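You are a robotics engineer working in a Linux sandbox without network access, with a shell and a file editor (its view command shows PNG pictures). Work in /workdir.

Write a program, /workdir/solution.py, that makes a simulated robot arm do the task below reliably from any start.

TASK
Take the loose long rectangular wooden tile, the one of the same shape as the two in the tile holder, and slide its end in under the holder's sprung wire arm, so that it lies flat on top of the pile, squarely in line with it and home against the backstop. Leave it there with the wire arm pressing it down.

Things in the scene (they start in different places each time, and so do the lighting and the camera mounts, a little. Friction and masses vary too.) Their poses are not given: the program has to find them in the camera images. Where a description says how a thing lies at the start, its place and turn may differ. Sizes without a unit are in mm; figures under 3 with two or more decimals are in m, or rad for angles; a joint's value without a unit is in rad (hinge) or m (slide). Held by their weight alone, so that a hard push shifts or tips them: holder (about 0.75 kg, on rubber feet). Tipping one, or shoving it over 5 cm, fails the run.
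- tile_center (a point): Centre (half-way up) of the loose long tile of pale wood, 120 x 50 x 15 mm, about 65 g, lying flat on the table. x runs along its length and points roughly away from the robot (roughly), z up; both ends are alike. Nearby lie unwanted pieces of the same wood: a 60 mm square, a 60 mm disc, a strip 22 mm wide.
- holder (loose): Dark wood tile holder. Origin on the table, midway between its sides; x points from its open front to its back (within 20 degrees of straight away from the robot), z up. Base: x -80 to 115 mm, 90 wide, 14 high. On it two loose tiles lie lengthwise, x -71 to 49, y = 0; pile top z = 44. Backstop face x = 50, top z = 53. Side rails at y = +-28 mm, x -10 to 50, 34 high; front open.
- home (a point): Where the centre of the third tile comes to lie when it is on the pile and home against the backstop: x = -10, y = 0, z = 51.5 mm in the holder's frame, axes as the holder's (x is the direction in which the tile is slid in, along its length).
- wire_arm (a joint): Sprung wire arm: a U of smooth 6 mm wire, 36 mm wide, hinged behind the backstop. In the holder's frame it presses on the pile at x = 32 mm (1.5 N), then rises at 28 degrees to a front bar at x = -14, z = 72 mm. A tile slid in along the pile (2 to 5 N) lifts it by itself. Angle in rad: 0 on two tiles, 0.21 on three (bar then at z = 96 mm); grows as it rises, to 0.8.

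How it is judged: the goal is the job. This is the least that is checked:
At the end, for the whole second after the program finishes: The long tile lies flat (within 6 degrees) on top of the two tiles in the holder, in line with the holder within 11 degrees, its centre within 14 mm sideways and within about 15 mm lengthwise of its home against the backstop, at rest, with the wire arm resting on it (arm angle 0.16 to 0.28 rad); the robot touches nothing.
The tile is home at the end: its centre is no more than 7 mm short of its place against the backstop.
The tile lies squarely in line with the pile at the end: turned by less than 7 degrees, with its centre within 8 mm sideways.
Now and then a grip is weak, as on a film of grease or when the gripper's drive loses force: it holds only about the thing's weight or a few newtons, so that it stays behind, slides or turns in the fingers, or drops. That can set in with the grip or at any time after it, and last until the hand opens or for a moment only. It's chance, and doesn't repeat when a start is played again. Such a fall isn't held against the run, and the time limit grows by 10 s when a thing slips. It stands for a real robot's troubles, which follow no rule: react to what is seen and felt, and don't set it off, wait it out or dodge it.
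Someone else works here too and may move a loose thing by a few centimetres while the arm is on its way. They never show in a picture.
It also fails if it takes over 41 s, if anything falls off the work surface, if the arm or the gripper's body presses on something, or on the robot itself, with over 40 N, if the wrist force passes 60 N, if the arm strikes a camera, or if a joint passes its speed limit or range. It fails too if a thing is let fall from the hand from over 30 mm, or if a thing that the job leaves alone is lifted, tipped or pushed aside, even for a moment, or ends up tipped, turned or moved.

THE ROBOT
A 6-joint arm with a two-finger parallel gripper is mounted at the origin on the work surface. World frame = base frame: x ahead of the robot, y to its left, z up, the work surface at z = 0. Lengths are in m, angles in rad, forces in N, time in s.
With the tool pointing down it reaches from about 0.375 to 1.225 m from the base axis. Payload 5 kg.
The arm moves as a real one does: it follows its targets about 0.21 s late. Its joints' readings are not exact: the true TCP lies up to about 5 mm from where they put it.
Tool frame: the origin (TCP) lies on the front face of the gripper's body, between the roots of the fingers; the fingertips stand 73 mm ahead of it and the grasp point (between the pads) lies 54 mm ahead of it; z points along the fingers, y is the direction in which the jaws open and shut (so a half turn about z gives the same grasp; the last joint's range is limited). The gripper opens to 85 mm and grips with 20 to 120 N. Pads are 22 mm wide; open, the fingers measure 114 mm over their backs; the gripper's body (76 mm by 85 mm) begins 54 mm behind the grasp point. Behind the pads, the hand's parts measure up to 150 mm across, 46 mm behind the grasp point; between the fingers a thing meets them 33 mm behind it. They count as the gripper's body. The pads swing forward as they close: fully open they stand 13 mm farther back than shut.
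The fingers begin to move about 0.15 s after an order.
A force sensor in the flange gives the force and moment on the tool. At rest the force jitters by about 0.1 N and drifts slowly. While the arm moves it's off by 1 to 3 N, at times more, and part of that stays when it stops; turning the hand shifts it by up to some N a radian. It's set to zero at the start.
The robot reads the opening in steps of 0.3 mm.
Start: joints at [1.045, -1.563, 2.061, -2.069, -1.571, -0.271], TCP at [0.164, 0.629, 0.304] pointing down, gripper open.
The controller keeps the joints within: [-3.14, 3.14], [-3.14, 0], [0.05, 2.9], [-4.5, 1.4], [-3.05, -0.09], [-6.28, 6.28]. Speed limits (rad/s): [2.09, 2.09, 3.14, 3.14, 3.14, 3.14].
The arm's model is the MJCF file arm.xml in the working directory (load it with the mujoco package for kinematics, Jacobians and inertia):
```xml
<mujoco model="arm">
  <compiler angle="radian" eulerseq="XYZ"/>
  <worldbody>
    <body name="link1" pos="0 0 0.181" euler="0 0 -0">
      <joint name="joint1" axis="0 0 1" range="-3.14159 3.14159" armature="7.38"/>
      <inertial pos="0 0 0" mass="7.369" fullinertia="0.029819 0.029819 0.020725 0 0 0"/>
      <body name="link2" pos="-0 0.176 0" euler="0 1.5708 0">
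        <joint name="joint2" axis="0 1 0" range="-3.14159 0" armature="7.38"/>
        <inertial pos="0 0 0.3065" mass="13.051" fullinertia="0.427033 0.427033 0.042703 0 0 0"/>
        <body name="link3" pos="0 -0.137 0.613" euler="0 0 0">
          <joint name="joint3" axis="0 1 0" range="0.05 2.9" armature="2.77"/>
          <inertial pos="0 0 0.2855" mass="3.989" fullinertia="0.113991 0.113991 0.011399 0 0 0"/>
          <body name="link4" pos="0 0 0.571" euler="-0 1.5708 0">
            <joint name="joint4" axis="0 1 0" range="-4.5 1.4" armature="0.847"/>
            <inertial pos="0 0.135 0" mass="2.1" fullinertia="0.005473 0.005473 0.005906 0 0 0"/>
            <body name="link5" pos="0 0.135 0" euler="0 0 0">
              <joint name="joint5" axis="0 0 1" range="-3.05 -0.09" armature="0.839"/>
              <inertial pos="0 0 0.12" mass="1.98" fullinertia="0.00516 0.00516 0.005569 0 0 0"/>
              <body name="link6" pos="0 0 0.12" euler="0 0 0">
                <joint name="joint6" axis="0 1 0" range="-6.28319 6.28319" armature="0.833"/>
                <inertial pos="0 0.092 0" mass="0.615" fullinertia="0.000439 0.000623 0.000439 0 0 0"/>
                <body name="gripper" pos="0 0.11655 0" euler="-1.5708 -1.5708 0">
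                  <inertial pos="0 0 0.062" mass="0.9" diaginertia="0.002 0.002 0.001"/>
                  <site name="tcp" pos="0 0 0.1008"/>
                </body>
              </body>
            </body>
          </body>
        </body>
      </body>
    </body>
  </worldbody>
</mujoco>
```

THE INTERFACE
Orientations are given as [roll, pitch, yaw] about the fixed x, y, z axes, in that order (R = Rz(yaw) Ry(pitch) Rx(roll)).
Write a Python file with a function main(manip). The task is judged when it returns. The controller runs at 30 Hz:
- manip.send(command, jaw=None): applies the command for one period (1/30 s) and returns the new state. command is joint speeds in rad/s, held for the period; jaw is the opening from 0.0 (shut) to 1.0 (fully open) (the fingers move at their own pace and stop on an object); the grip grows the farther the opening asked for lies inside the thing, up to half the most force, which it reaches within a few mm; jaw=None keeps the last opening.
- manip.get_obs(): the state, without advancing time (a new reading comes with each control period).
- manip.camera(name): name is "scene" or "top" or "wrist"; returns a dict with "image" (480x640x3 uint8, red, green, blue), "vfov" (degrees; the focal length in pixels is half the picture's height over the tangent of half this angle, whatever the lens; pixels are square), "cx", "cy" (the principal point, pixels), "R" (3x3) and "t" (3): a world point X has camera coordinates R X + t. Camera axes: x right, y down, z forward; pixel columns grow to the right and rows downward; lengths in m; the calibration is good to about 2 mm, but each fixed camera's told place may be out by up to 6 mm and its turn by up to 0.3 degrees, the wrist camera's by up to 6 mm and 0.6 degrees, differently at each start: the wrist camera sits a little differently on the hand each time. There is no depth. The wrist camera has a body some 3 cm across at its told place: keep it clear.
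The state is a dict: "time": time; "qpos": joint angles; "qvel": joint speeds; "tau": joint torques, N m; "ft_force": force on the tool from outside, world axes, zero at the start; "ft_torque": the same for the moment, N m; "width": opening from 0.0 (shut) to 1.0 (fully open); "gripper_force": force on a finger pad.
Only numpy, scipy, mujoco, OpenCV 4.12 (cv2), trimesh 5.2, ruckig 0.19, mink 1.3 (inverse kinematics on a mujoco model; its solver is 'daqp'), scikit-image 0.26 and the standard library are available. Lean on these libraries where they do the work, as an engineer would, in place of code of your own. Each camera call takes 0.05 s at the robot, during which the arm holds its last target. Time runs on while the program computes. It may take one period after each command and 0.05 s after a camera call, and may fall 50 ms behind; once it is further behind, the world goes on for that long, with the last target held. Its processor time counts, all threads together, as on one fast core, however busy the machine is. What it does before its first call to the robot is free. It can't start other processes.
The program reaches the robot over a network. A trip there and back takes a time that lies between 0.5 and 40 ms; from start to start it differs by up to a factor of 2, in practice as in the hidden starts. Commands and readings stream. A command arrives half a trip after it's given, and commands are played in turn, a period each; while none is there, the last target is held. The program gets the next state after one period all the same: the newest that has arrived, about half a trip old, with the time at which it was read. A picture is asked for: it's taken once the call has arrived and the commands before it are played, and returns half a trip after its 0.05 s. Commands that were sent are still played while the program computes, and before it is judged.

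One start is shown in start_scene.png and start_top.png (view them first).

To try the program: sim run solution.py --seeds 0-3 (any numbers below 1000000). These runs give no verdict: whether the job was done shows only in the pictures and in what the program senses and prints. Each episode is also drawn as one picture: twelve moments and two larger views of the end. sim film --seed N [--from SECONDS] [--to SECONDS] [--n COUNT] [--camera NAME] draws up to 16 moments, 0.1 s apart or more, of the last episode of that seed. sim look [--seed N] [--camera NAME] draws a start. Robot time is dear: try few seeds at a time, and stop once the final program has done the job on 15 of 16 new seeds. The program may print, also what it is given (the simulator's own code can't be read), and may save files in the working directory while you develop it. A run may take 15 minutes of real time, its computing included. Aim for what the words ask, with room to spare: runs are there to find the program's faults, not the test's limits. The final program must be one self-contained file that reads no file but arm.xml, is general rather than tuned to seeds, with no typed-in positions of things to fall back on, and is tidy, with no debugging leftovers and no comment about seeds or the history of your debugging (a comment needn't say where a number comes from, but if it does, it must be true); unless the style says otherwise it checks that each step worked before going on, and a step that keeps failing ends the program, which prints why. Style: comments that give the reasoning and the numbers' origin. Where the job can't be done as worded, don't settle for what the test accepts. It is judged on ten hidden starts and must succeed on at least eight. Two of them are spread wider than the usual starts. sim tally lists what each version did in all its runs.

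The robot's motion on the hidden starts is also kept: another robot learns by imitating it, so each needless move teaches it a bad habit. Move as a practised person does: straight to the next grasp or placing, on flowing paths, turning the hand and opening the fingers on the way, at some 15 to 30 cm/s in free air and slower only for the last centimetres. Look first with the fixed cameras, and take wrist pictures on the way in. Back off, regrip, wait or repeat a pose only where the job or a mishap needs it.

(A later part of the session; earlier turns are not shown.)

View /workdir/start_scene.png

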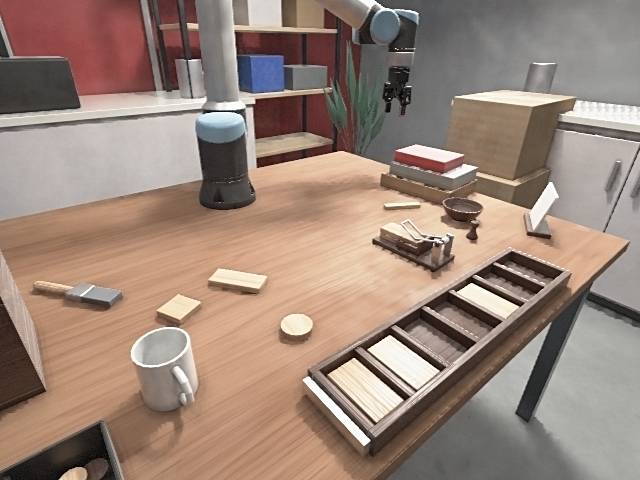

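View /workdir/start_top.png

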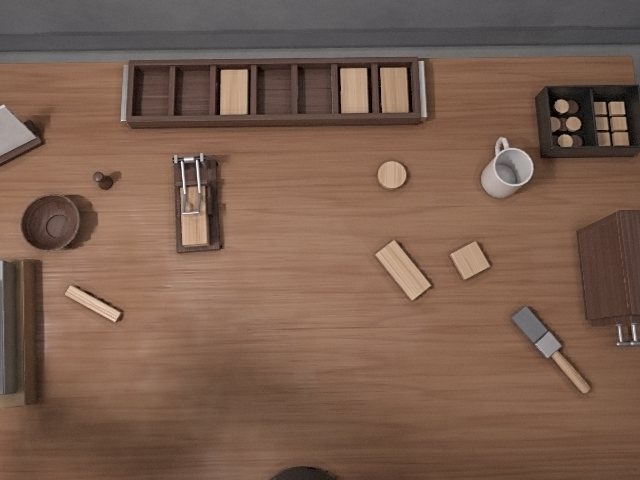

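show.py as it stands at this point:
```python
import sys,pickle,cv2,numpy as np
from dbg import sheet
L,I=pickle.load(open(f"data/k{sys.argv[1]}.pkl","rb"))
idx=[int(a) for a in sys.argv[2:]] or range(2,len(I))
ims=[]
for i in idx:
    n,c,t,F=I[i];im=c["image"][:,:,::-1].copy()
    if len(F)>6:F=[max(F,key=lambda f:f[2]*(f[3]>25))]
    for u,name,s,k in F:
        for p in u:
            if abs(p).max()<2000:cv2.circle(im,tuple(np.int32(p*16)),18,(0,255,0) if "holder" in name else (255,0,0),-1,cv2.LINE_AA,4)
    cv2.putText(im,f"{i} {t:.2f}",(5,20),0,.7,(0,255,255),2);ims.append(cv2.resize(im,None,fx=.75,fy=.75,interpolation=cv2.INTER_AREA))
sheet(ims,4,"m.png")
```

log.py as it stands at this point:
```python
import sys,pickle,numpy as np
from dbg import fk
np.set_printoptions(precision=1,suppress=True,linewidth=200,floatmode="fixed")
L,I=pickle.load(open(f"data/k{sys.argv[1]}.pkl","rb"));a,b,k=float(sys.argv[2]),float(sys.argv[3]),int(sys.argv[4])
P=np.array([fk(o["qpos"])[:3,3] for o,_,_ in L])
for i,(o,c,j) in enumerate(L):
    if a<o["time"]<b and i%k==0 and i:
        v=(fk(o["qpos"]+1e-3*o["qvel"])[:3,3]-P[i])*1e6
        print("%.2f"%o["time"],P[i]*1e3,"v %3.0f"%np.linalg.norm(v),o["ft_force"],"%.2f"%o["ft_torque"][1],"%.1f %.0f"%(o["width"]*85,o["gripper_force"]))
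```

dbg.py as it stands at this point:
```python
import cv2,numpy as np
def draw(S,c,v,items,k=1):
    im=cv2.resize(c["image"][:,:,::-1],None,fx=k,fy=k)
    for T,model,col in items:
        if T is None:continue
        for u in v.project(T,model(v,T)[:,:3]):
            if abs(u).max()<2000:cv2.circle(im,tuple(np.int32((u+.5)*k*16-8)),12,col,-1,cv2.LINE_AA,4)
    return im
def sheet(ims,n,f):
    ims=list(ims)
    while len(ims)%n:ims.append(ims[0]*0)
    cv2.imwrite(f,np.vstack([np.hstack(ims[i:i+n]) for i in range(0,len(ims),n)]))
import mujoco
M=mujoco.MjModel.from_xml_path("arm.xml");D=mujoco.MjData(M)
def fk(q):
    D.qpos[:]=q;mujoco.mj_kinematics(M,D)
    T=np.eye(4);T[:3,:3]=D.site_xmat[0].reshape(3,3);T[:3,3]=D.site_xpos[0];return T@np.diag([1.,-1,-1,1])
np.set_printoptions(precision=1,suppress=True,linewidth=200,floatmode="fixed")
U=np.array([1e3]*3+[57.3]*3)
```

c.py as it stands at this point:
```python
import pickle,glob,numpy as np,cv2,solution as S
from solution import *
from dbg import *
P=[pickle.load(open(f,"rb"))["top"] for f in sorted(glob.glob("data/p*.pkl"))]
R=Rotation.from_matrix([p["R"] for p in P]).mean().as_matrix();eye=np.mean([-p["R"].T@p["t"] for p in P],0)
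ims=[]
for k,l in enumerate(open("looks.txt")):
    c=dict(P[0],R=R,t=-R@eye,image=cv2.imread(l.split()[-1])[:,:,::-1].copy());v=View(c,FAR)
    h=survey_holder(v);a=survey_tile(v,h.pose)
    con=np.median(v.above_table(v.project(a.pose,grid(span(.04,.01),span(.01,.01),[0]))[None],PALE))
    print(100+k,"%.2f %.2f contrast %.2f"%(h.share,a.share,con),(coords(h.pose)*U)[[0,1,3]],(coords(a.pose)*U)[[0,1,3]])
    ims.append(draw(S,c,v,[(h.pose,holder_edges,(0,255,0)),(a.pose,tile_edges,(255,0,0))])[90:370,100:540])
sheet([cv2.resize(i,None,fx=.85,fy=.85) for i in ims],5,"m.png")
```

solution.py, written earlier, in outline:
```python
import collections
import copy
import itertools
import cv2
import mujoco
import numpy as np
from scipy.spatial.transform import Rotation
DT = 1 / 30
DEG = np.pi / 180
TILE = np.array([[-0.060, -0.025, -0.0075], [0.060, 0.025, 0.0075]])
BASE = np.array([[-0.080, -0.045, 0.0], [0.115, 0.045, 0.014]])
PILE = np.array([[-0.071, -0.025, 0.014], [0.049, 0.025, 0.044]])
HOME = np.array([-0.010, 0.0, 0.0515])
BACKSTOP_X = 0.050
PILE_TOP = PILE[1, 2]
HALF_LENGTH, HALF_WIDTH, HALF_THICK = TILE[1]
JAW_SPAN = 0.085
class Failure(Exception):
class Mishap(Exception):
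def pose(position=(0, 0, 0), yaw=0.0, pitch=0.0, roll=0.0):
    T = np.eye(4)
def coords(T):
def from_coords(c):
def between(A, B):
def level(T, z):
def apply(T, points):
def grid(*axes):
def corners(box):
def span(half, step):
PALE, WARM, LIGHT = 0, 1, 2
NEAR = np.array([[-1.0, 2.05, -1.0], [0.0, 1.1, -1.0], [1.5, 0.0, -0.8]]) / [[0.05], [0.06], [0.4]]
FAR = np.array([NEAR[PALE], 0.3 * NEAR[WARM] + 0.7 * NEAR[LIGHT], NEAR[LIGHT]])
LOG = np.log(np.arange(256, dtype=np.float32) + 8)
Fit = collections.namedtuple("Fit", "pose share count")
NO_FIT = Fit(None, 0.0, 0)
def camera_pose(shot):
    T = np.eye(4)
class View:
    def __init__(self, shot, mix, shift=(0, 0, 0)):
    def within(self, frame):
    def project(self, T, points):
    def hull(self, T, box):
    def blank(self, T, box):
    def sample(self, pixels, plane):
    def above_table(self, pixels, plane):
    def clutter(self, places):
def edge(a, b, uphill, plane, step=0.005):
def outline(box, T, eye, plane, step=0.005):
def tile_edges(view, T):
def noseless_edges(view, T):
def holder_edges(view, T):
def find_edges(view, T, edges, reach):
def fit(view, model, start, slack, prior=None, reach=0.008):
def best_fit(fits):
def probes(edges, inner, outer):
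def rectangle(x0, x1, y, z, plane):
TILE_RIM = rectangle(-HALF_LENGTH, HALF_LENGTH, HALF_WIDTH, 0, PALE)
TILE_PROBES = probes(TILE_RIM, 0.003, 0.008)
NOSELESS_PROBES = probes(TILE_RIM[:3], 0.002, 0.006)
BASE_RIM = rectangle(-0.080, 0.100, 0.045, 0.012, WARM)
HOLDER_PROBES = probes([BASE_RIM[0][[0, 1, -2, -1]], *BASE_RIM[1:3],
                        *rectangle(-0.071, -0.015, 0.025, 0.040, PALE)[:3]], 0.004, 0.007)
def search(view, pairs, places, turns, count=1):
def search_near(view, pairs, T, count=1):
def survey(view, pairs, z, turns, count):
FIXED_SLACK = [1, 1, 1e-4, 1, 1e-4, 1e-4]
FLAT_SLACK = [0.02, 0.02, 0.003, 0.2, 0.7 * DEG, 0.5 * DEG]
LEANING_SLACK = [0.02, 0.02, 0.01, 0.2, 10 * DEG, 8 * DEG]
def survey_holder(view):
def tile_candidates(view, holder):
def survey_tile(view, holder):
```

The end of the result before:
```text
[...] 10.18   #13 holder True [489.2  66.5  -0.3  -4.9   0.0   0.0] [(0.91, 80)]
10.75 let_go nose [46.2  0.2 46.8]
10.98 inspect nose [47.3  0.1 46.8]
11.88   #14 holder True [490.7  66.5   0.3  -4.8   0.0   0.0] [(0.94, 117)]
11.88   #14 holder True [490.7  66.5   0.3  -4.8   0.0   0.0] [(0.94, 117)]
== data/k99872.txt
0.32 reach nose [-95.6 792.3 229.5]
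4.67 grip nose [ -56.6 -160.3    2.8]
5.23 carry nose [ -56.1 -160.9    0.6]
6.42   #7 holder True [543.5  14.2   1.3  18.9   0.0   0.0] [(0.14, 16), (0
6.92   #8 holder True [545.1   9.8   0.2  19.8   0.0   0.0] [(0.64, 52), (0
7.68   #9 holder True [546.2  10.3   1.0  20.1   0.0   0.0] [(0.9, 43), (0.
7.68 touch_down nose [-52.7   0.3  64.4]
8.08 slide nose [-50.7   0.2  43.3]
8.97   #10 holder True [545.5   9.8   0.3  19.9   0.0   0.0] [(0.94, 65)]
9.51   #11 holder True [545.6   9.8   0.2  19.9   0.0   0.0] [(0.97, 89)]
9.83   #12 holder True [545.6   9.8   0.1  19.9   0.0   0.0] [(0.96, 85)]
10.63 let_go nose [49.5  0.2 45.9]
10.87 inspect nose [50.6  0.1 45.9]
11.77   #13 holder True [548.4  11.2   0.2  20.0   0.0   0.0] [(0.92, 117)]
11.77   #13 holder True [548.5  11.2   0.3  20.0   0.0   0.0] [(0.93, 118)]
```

```bash
cd /workdir; python show.py 77901 8 9 10 11 12 14 15 16 17 18; grep -E "#1[45]" data/k77901.txt; cat data/k92657.txt | tail -22; python log.py 92657 7.6 11.1 2
```

View /workdir/m.png

```text
11.69   #14 held [ 35.8  -0.2 -67.0   0.3  -1.0   0.0] 0.87 33
11.69   #14 holder True [496.6 230.5   0.6  15.7   0.0   0.0] [(0.83, 70)]
13.53   #15 tile False [ 705.1 -113.0    8.9    1.3    0.0    0.0] 0.66 38
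5.61 carry nose [ 120.0 -180.7    0.6]
6.20   #7 held [ 35.1  -0.4 -67.8   0.4   0.5   0.0] 1.0 48
6.85   #8 held [ 33.4  -0.1 -69.2   0.4  -0.3   0.0] 0.65 31
6.88   #8 holder True [488.2  70.6   0.5  -5.0   0.0   0.0] [(0.19, 19), (0.45, 34)]
7.34   #9 held [ 34.6   0.3 -67.9   0.0   0.3   0.0] 0.68 26
7.38   #9 holder True [486.4  66.6   0.2  -5.4   0.0   0.0] [(0.55, 33), (0.73, 46)]
8.06   #10 held [ 30.3   0.2 -75.2  -0.6   2.2   0.2] 0.95 37
8.09   #10 holder True [488.5  65.9   0.6  -5.9   0.0   0.0] [(0.45, 39), (0.48, 22)]
8.09 touch_down nose [-55.2  -0.3  65.9]
8.39 slide nose [-54.4  -0.3  44.3]
9.32   #11 held [ 31.2   0.1 -74.6  -0.6   1.9   0.3] 0.97 38
9.32   #11 holder True [489.0  66.4   0.2  -4.9   0.0   0.0] [(0.97, 67)]
9.83   #12 held [ 30.7   0.0 -74.4  -0.7   1.7   0.3] 0.95 37
9.83   #12 holder True [489.1  66.5  -0.2  -4.9   0.0   0.0] [(0.91, 82)]
10.18   #13 held [ 30.5  -0.1 -74.3  -0.7   1.4   0.3] 0.85 33
10.18   #13 holder True [489.2  66.5  -0.3  -4.9   0.0   0.0] [(0.91, 80)]
10.75 let_go nose [46.2  0.2 46.8]
10.98 inspect nose [47.3  0.1 46.8]
11.88   #14 tile True [479.2  67.6  51.9  -4.4   0.0   0.0] 0.86 50
11.88   #14 holder True [490.7  66.5   0.3  -4.8   0.0   0.0] [(0.94, 117)]
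11.88   #14 tile True [479.5  67.5  52.5  -4.4   0.0   0.0] 0.86 50
11.88   #14 holder True [490.7  66.5   0.3  -4.8   0.0   0.0] [(0.94, 117)]
7.64 [356.0  75.9 186.3] v  78 [ 0.3  0.3 -0.5] 0.01 48.0 66
7.71 [353.0  78.5 185.0] v  50 [ 0.1  0.8 -0.3] -0.02 48.0 66
7.78 [351.1  79.7 182.5] v  50 [0.2 1.0 0.2] -0.05 48.0 66
7.84 [349.9  80.1 178.8] v  66 [ 0.6  0.8 -0.2] -0.06 48.0 66
7.91 [349.2  80.2 173.9] v  82 [-0.2  0.8 -0.0] -0.08 48.0 66
7.97 [348.8  80.2 168.0] v  93 [-0.2  0.2 -0.7] -0.09 48.0 66
8.09 [348.6  80.1 156.0] v 105 [-0.3  1.0 -1.0] -0.12 48.0 66
8.16 [348.4  80.1 149.5] v  93 [ 0.3  0.8 -0.0] -0.10 48.0 66
8.22 [348.4  80.1 143.7] v  80 [ 0.7  0.6 -0.3] -0.10 48.0 66
8.29 [348.4  80.1 138.9] v  65 [-0.1  1.0 -0.8] -0.09 48.0 66
8.36 [348.6  80.1 135.3] v  44 [0.3 0.7 0.4] -0.04 48.0 66
8.43 [349.2  80.1 132.9] v  30 [-1.1  0.7  4.4] -0.03 48.0 66
8.49 [350.2  80.0 131.9] v  14 [-1.5  1.1  3.8] -0.02 48.0 67
8.56 [351.1  79.9 132.1] v  14 [-1.1  1.1  2.4] -0.03 48.0 66
8.62 [351.9  79.9 132.3] v  14 [-0.7  1.1  1.4] -0.02 48.0 66
8.69 [352.7  79.8 132.5] v  15 [-0.5  1.1  0.8] 0.00 48.0 66
8.76 [354.0  79.7 132.7] v  23 [-0.6  1.1 -0.9] 0.03 48.0 66
8.82 [355.8  79.5 132.8] v  33 [-0.2  1.2 -0.8] 0.02 48.0 66
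8.89 [358.3  79.2 132.9] v  43 [-0.3  0.5 -1.1] 0.02 48.0 66
8.96 [361.5  78.9 132.9] v  52 [ 0.1  0.6 -1.1] 0.03 48.0 66
9.03 [365.1  78.5 133.0] v  58 [ 0.1  0.5 -0.8] 0.01 48.0 66
9.09 [369.0  78.1 133.0] v  61 [-0.7  0.8 -1.3] 0.00 48.0 66
9.16 [373.0  77.7 133.0] v  62 [ 0.3  0.8 -0.6] -0.01 48.0 66
9.22 [377.3  77.2 133.0] v  63 [ 0.0  1.0 -1.4] -0.02 48.0 66
9.35 [385.5  76.4 133.0] v  65 [ 0.2  1.6 -1.0] -0.06 48.0 66
9.42 [389.6  76.0 133.0] v  63 [-0.1  0.9 -1.0] 0.03 48.0 66
9.48 [393.8  75.5 133.0] v  65 [ 0.6  0.7 -0.7] 0.01 48.0 66
9.55 [398.2  75.1 133.0] v  66 [-0.0  1.1 -0.5] 0.04 48.0 66
9.62 [402.5  74.6 132.9] v  64 [-1.8  0.6 -1.0] 0.58 48.0 66
9.68 [406.8  74.2 132.9] v  65 [-2.4  1.0 -0.9] 0.66 48.0 66
9.75 [411.2  73.7 132.9] v  65 [-3.1  0.2 -0.6] 0.78 48.0 66
9.87 [418.9  72.9 132.8] v  65 [-3.5  1.6 -0.7] 1.06 48.0 66
9.93 [422.9  72.5 132.7] v  56 [-6.6  1.0  0.1] 1.74 48.0 66
10.00 [426.9  72.1 132.8] v  62 [-0.8  0.6 -0.7] 0.34 48.0 66
10.07 [430.7  71.7 132.9] v  51 [-1.6  1.2 -1.4] 0.46 48.0 66
10.13 [433.8  71.3 132.9] v  39 [-1.3  1.4 -1.1] 0.45 48.0 66
10.25 [437.8  71.0 132.9] v  26 [-1.6  1.1 -1.2] 0.46 48.0 66
10.32 [439.4  70.9 132.8] v  22 [-1.8  1.0 -0.9] 0.47 48.0 66
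10.38 [440.8  70.7 132.8] v  19 [-1.4  1.2 -0.5] 0.45 48.0 66
10.45 [442.0  70.6 132.8] v  17 [-1.5  0.6 -0.9] 0.45 48.0 66
10.52 [443.2  70.5 132.8] v  17 [-1.7  0.8 -0.9] 0.46 48.0 66
10.58 [444.3  70.4 132.8] v  15 [-1.8  1.3 -1.0] 0.46 48.0 66
10.65 [445.4  70.3 132.8] v  17 [-2.1  1.2 -1.4] 0.44 48.0 66
10.72 [446.4  70.2 132.8] v  16 [-1.7  1.6 -0.9] 0.46 48.0 66
10.78 [447.3  70.1 132.7] v  12 [-5.0  1.7 -0.5] 1.30 48.0 66
10.85 [447.9  70.0 132.6] v   3 [-4.0  1.7 -0.4] 1.16 48.0 66
10.92 [447.9  70.1 132.6] v   2 [-1.2  1.1 -2.0] 0.36 49.4 19
10.98 [448.0  70.0 132.8] v   2 [-0.1  1.3  0.1] -0.04 58.5 0
11.05 [447.9  70.0 132.8] v   2 [-0.0  1.4  0.2] -0.03 67.4 0
```

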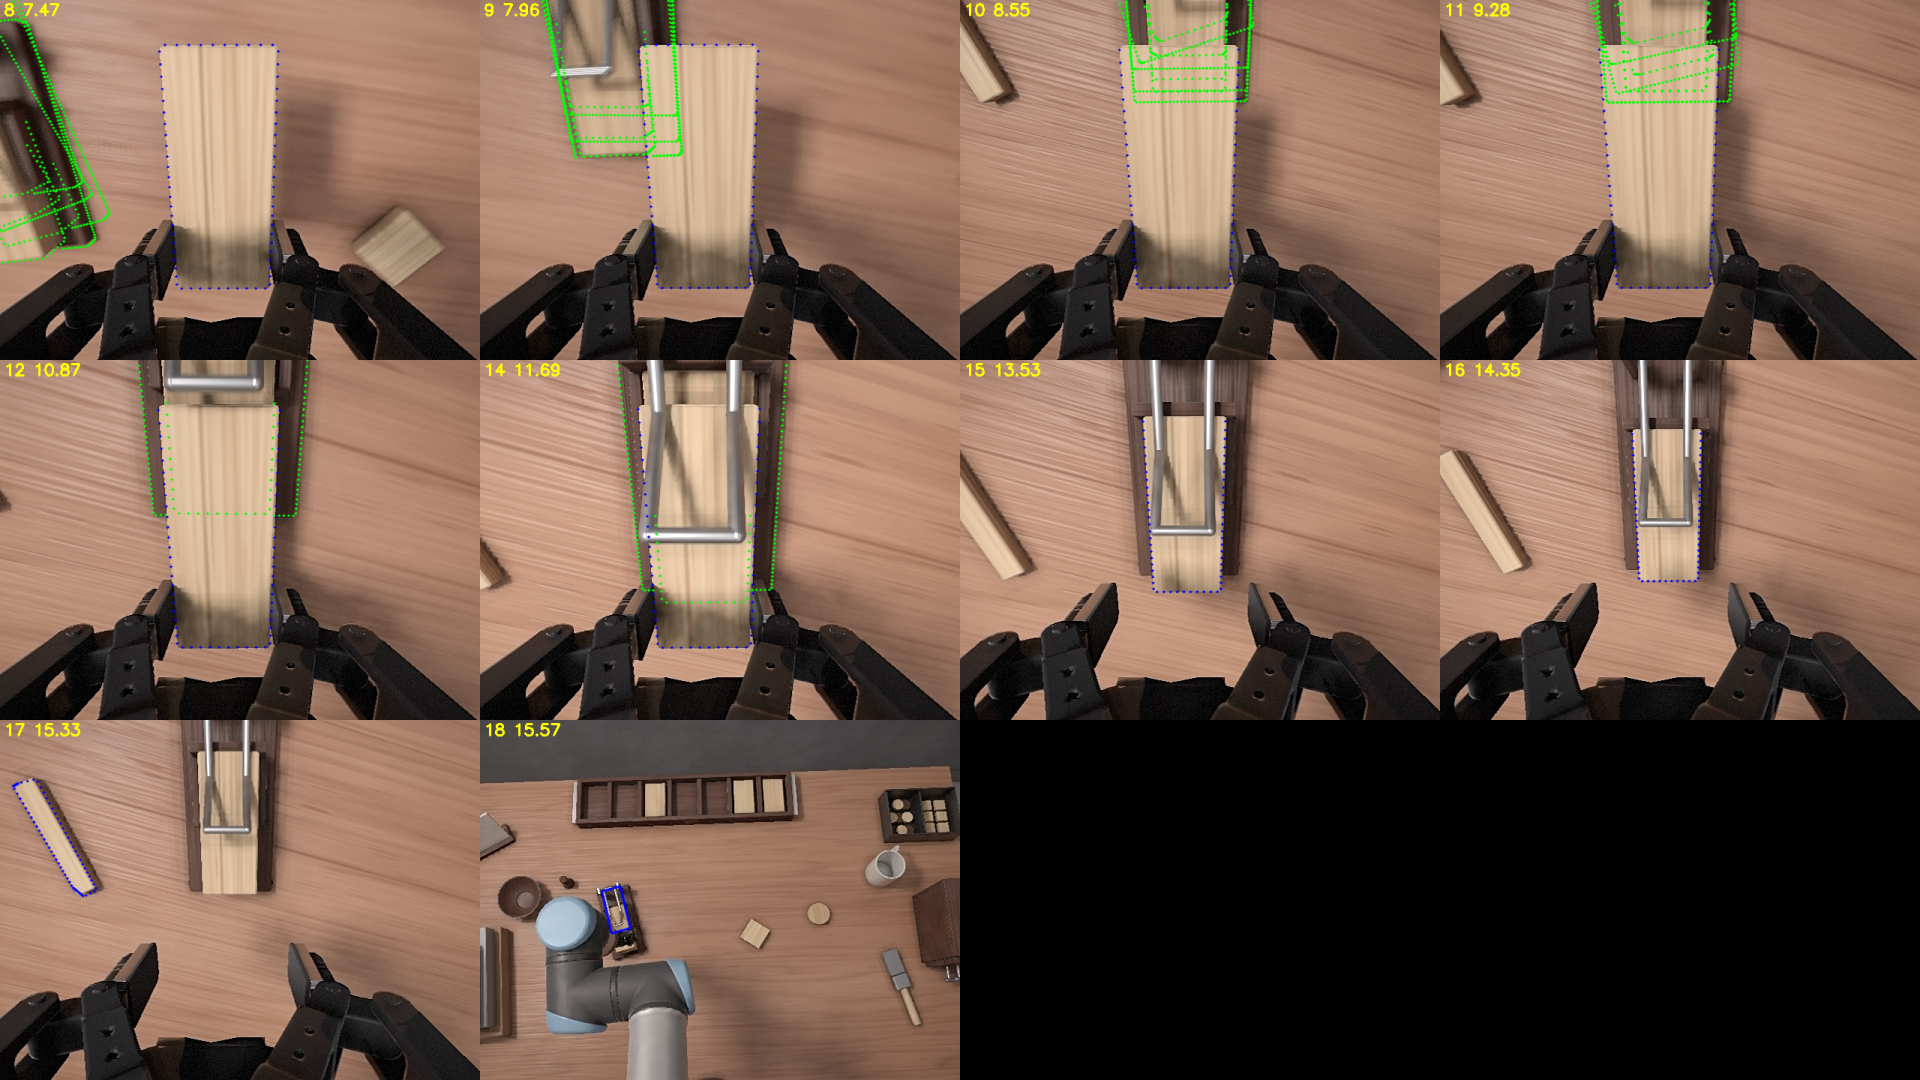

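```bash
cd /workdir; sed -n 6,22p data/k99872.txt; cat > c.py <<'E'
import pickle,numpy as np,cv2
from solution import *
from dbg import sheet
L,I=pickle.load(open("data/k77901.pkl","rb"));c=I[15][1];v=View(c,NEAR);u=I[15][3][0][0]
np.set_printoptions(precision=1,suppress=True,linewidth=200)
for row in (120,200,250):
  for side in (u[u[:,0]<u[:,0].mean()-30],u[u[:,0]>u[:,0].mean()+30]):
    x,y=np.int32(side[np.argmin(abs(side[:,1]-row))].round());print(x,y)
    for p in range(3):print("  ",v.planes[y,x-8:x+9,p])
E
python c.py
```

```text
      held [ 35.2  -0.3 -67.7   0.3   0.2  -0.0] 0.94
5.23 carry nose [ -56.1 -160.9    0.6]
5.83   #6 held [ 34.0  -0.3 -69.3   0.3   1.7  -0.0] 0.6 29
6.39   #7 held [ 33.3   0.8 -68.8   0.3   0.0  -0.0] 0.69 34
6.42   #7 holder True [543.5  14.2   1.3  18.9   0.0   0.0] [(0.14, 16), (0.24, 20)]
6.88   #8 held [ 33.8   1.1 -68.2   0.2  -0.1  -0.0] 0.62 30
6.92   #8 holder True [545.1   9.8   0.2  19.8   0.0   0.0] [(0.64, 52), (0.42, 32)]
7.65   #9 held [ 32.6   0.5 -72.9  -0.3   3.4   0.1] 1.0 39
7.68   #9 holder True [546.2  10.3   1.0  20.1   0.0   0.0] [(0.9, 43), (0.22, 13)]
7.68 touch_down nose [-52.7   0.3  64.4]
8.08 slide nose [-50.7   0.2  43.3]
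8.97   #10 held [ 32.9   0.1 -72.4  -0.1   3.3   0.1] 1.0 38
8.97   #10 holder True [545.5   9.8   0.3  19.9   0.0   0.0] [(0.94, 65)]
9.51   #11 held [ 33.0  -0.1 -72.4   0.0   3.4   0.1] 1.0 38
9.51   #11 holder True [545.6   9.8   0.2  19.9   0.0   0.0] [(0.97, 89)]
9.83   #12 held [ 32.9  -0.1 -72.4   0.0   3.5   0.1] 0.89 34
9.83   #12 holder True [545.6   9.8   0.1  19.9   0.0   0.0] [(0.96, 85)]
246 116
   [1.7 1.5 1.4 1.6 1.7 1.9 2.4 3.3 4.4 5.2 5.6 5.7 5.8 5.8 5.9 5.9 5.8]
   [ 9.3  9.3  9.3  9.4  9.5  9.8 10.3 10.8 10.9 11.0 11.3 11.5 11.6 11.6 11.6 11.6 11.5]
   [ 9.0  9.0  9.0  9.0  9.0  9.1  9.1  9.3  9.7 10.0 10.1 10.1 10.1 10.1 10.0 10.0 10.0]
353 116
   [5.9 5.9 5.9 5.9 5.9 5.9 5.7 5.5 5.2 4.7 3.8 2.4 1.6 1.4 1.5 1.4 1.1]
   [11.6 11.6 11.6 11.6 11.5 11.4 11.3 11.1 11.0 11.5 11.8 10.4  9.0  8.4  8.1  8.0  8.0]
   [10.0 10.0 10.1 10.1 10.1 10.1 10.0  9.8  9.4  8.9  8.4  8.0  7.8  7.7  7.7  7.8  7.8]
251 200
   [1.5 1.5 1.5 1.5 1.6 1.8 2.3 3.0 4.0 4.7 4.8 4.6 4.3 4.2 4.1 4.2 4.2]
   [ 9.3  9.3  9.4  9.4  9.5  9.7 10.1 10.5 10.5 10.5 10.3 10.0  9.5  9.0  8.7  8.5  8.4]
   [9.1 9.1 9.1 9.0 9.0 9.1 9.1 9.3 9.6 9.8 9.8 9.5 9.3 9.1 9.0 9.0 9.0]
350 199
   [ 5.7  5.9  5.9  6.0  6.0  5.9  5.8  5.6  5.3  5.1  4.4  2.7  1.3  0.7  0.3 -0.0 -0.3]
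   [11.3 11.5 11.5 11.5 11.5 11.5 11.3 11.1 11.0 11.8 12.9 11.6  9.9  9.0  8.7  8.5  8.5]
   [10.0 10.0 10.0 10.0  9.9  9.9  9.8  9.6  9.4  9.1  8.7  8.3  8.0  7.9  7.9  7.9  7.9]
254 246
   [1.6 1.6 1.5 1.5 1.6 1.8 2.4 3.4 4.5 5.2 5.5 5.7 5.9 5.9 6.0 6.0 5.9]
   [ 9.5  9.5  9.5  9.5  9.6  9.9 10.3 10.8 11.0 11.2 11.4 11.6 11.7 11.8 11.8 11.8 11.8]
   [ 9.2  9.2  9.1  9.1  9.1  9.1  9.2  9.4  9.7 10.0 10.1 10.1 10.2 10.2 10.2 10.2 10.2]
349 246
   [ 6.1  6.1  6.0  6.0  6.0  5.9  5.8  5.6  5.2  4.8  3.9  2.1  0.6 -0.2 -0.3 -0.3 -0.2]
   [11.8 11.8 11.7 11.6 11.6 11.5 11.4 11.2 11.2 12.0 12.9 11.6  9.9  9.1  8.7  8.5  8.6]
   [10.1 10.2 10.2 10.2 10.1 10.1  9.9  9.8  9.5  9.2  8.8  8.5  8.2  8.1  8.0  8.0  8.0]
```

```bash
cd /workdir; python show.py 99872 5 6 7 9; cp m.png m2.png; python show.py 92657 7 8 9 10; python -c "
import cv2,numpy as np
cv2.imwrite('m.png',np.vstack([cv2.imread('m2.png'),cv2.imread('m.png')]))"; python log.py 99872 5.0 6.6 2;python log.py 92657 6.0 7.5 2
```

View /workdir/m.png

```text
5.07 [ 460.5 -112.7   75.6] v   0 [ 3.1  0.4 -0.3] 0.01 51.4 0
5.13 [ 460.8 -112.9   76.0] v   5 [ 0.3  2.8 14.2] 0.90 48.3 59
5.27 [ 460.8 -112.9   76.0] v   1 [ 0.3  2.3 13.5] 0.79 48.0 60
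5.33 [ 460.6 -112.8   75.8] v   1 [ 3.6 -0.4  3.0] -0.13 48.0 64
5.40 [ 460.5 -112.7   75.8] v   4 [ 3.5  0.4 -0.9] 0.02 49.4 16
5.47 [ 460.4 -112.6   76.5] v  16 [ 3.7  0.6 -1.2] 0.01 49.4 14
5.53 [ 460.3 -112.6   78.2] v  37 [ 3.5  0.5 -1.2] 0.02 49.4 14
5.60 [ 460.3 -112.6   81.5] v  64 [ 4.5 -0.0 -1.1] 0.01 49.4 13
5.67 [ 460.4 -112.6   86.8] v  96 [ 3.4  0.7 -2.1] 0.03 48.0 66
5.73 [ 460.4 -112.7   94.2] v 128 [ 2.8  0.0 -1.4] 0.03 48.0 66
5.86 [ 460.7 -112.8  113.8] v 179 [ 3.6 -0.3 -0.3] 0.03 48.0 66
5.92 [ 460.9 -113.0  125.2] v 174 [ 3.5 -0.0 -1.9] 0.02 48.0 66
5.99 [ 460.9 -112.9  137.2] v 183 [ 3.9  0.1 -1.0] 0.02 48.0 66
6.06 [ 460.8 -112.7  149.1] v 173 [ 4.0  0.6 -0.5] 0.00 48.0 66
6.12 [ 460.3 -112.0  159.8] v 150 [ 3.5 -0.6 -1.0] 0.01 48.0 66
6.19 [ 459.3 -110.6  168.7] v 123 [ 3.2 -0.6 -0.7] -0.01 48.0 66
6.26 [ 457.6 -108.4  175.5] v 100 [ 3.2 -0.8 -0.4] -0.01 48.0 66
6.33 [ 455.3 -105.2  180.3] v  88 [ 3.9 -0.7  0.1] -0.00 48.0 66
6.46 [448.6 -96.1 185.0] v  86 [ 3.2  0.7 -1.4] 0.01 48.0 66
6.53 [445.0 -91.2 186.0] v  99 [ 3.1 -0.1 -0.9] -0.02 48.0 66
6.59 [440.9 -85.5 186.5] v 109 [ 2.7  0.1 -0.4] -0.02 48.0 66
6.01 [ 494.4 -111.9   84.3] v  85 [ 0.2  0.9 -2.5] 0.06 48.0 62
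6.08 [ 494.5 -112.0   90.9] v 117 [ 0.6  0.6 -2.0] 0.05 48.0 62
6.14 [ 494.6 -112.0   99.6] v 145 [ 0.8  0.2 -2.5] 0.04 48.0 62
6.27 [ 495.0 -112.2  120.8] v 167 [ 0.1  1.1 -1.2] 0.02 48.0 62
6.33 [ 495.0 -112.1  132.5] v 181 [ 0.5  0.3 -1.4] 0.05 48.0 62
6.40 [ 494.8 -111.8  144.6] v 179 [ 0.6  0.9 -0.7] 0.02 48.0 62
6.47 [ 494.1 -110.6  155.9] v 162 [ 1.2  0.2 -0.3] 0.01 48.0 62
6.53 [ 492.6 -108.0  165.6] v 144 [ 1.0  0.1 -0.3] -0.01 49.0 31
6.60 [ 490.0 -103.5  173.3] v 139 [ 1.0 -0.3 -0.1] -0.06 48.0 68
6.67 [486.0 -96.9 178.9] v 152 [0.4 0.3 0.9] -0.05 48.0 66
6.73 [480.6 -88.1 182.5] v 179 [ 1.4  0.1 -1.2] -0.02 48.0 66
6.80 [473.7 -77.2 184.7] v 210 [ 1.4 -0.1 -0.8] -0.04 48.0 66
6.92 [458.4 -53.8 186.5] v 240 [ 0.3 -1.0 -2.0] -0.04 48.0 66
6.98 [448.8 -39.6 187.0] v 272 [ 0.7 -0.4  0.2] -0.05 48.0 66
7.05 [438.1 -24.6 187.3] v 280 [-0.6  0.4 -0.8] -0.04 48.0 66
7.12 [427.0  -9.4 187.4] v 281 [1.2 0.4 0.0] -0.05 48.0 66
7.18 [415.7   5.5 187.5] v 278 [ 1.2  1.2 -1.2] -0.03 48.0 66
7.25 [404.3  20.0 187.5] v 272 [ 1.0  0.9 -1.7] -0.02 48.0 66
7.38 [383.6  45.2 187.4] v 233 [-0.2  2.2 -0.1] 0.09 48.0 66
7.44 [374.5  55.8 187.3] v 194 [ 1.0  1.0 -1.1] -0.02 48.0 66
```

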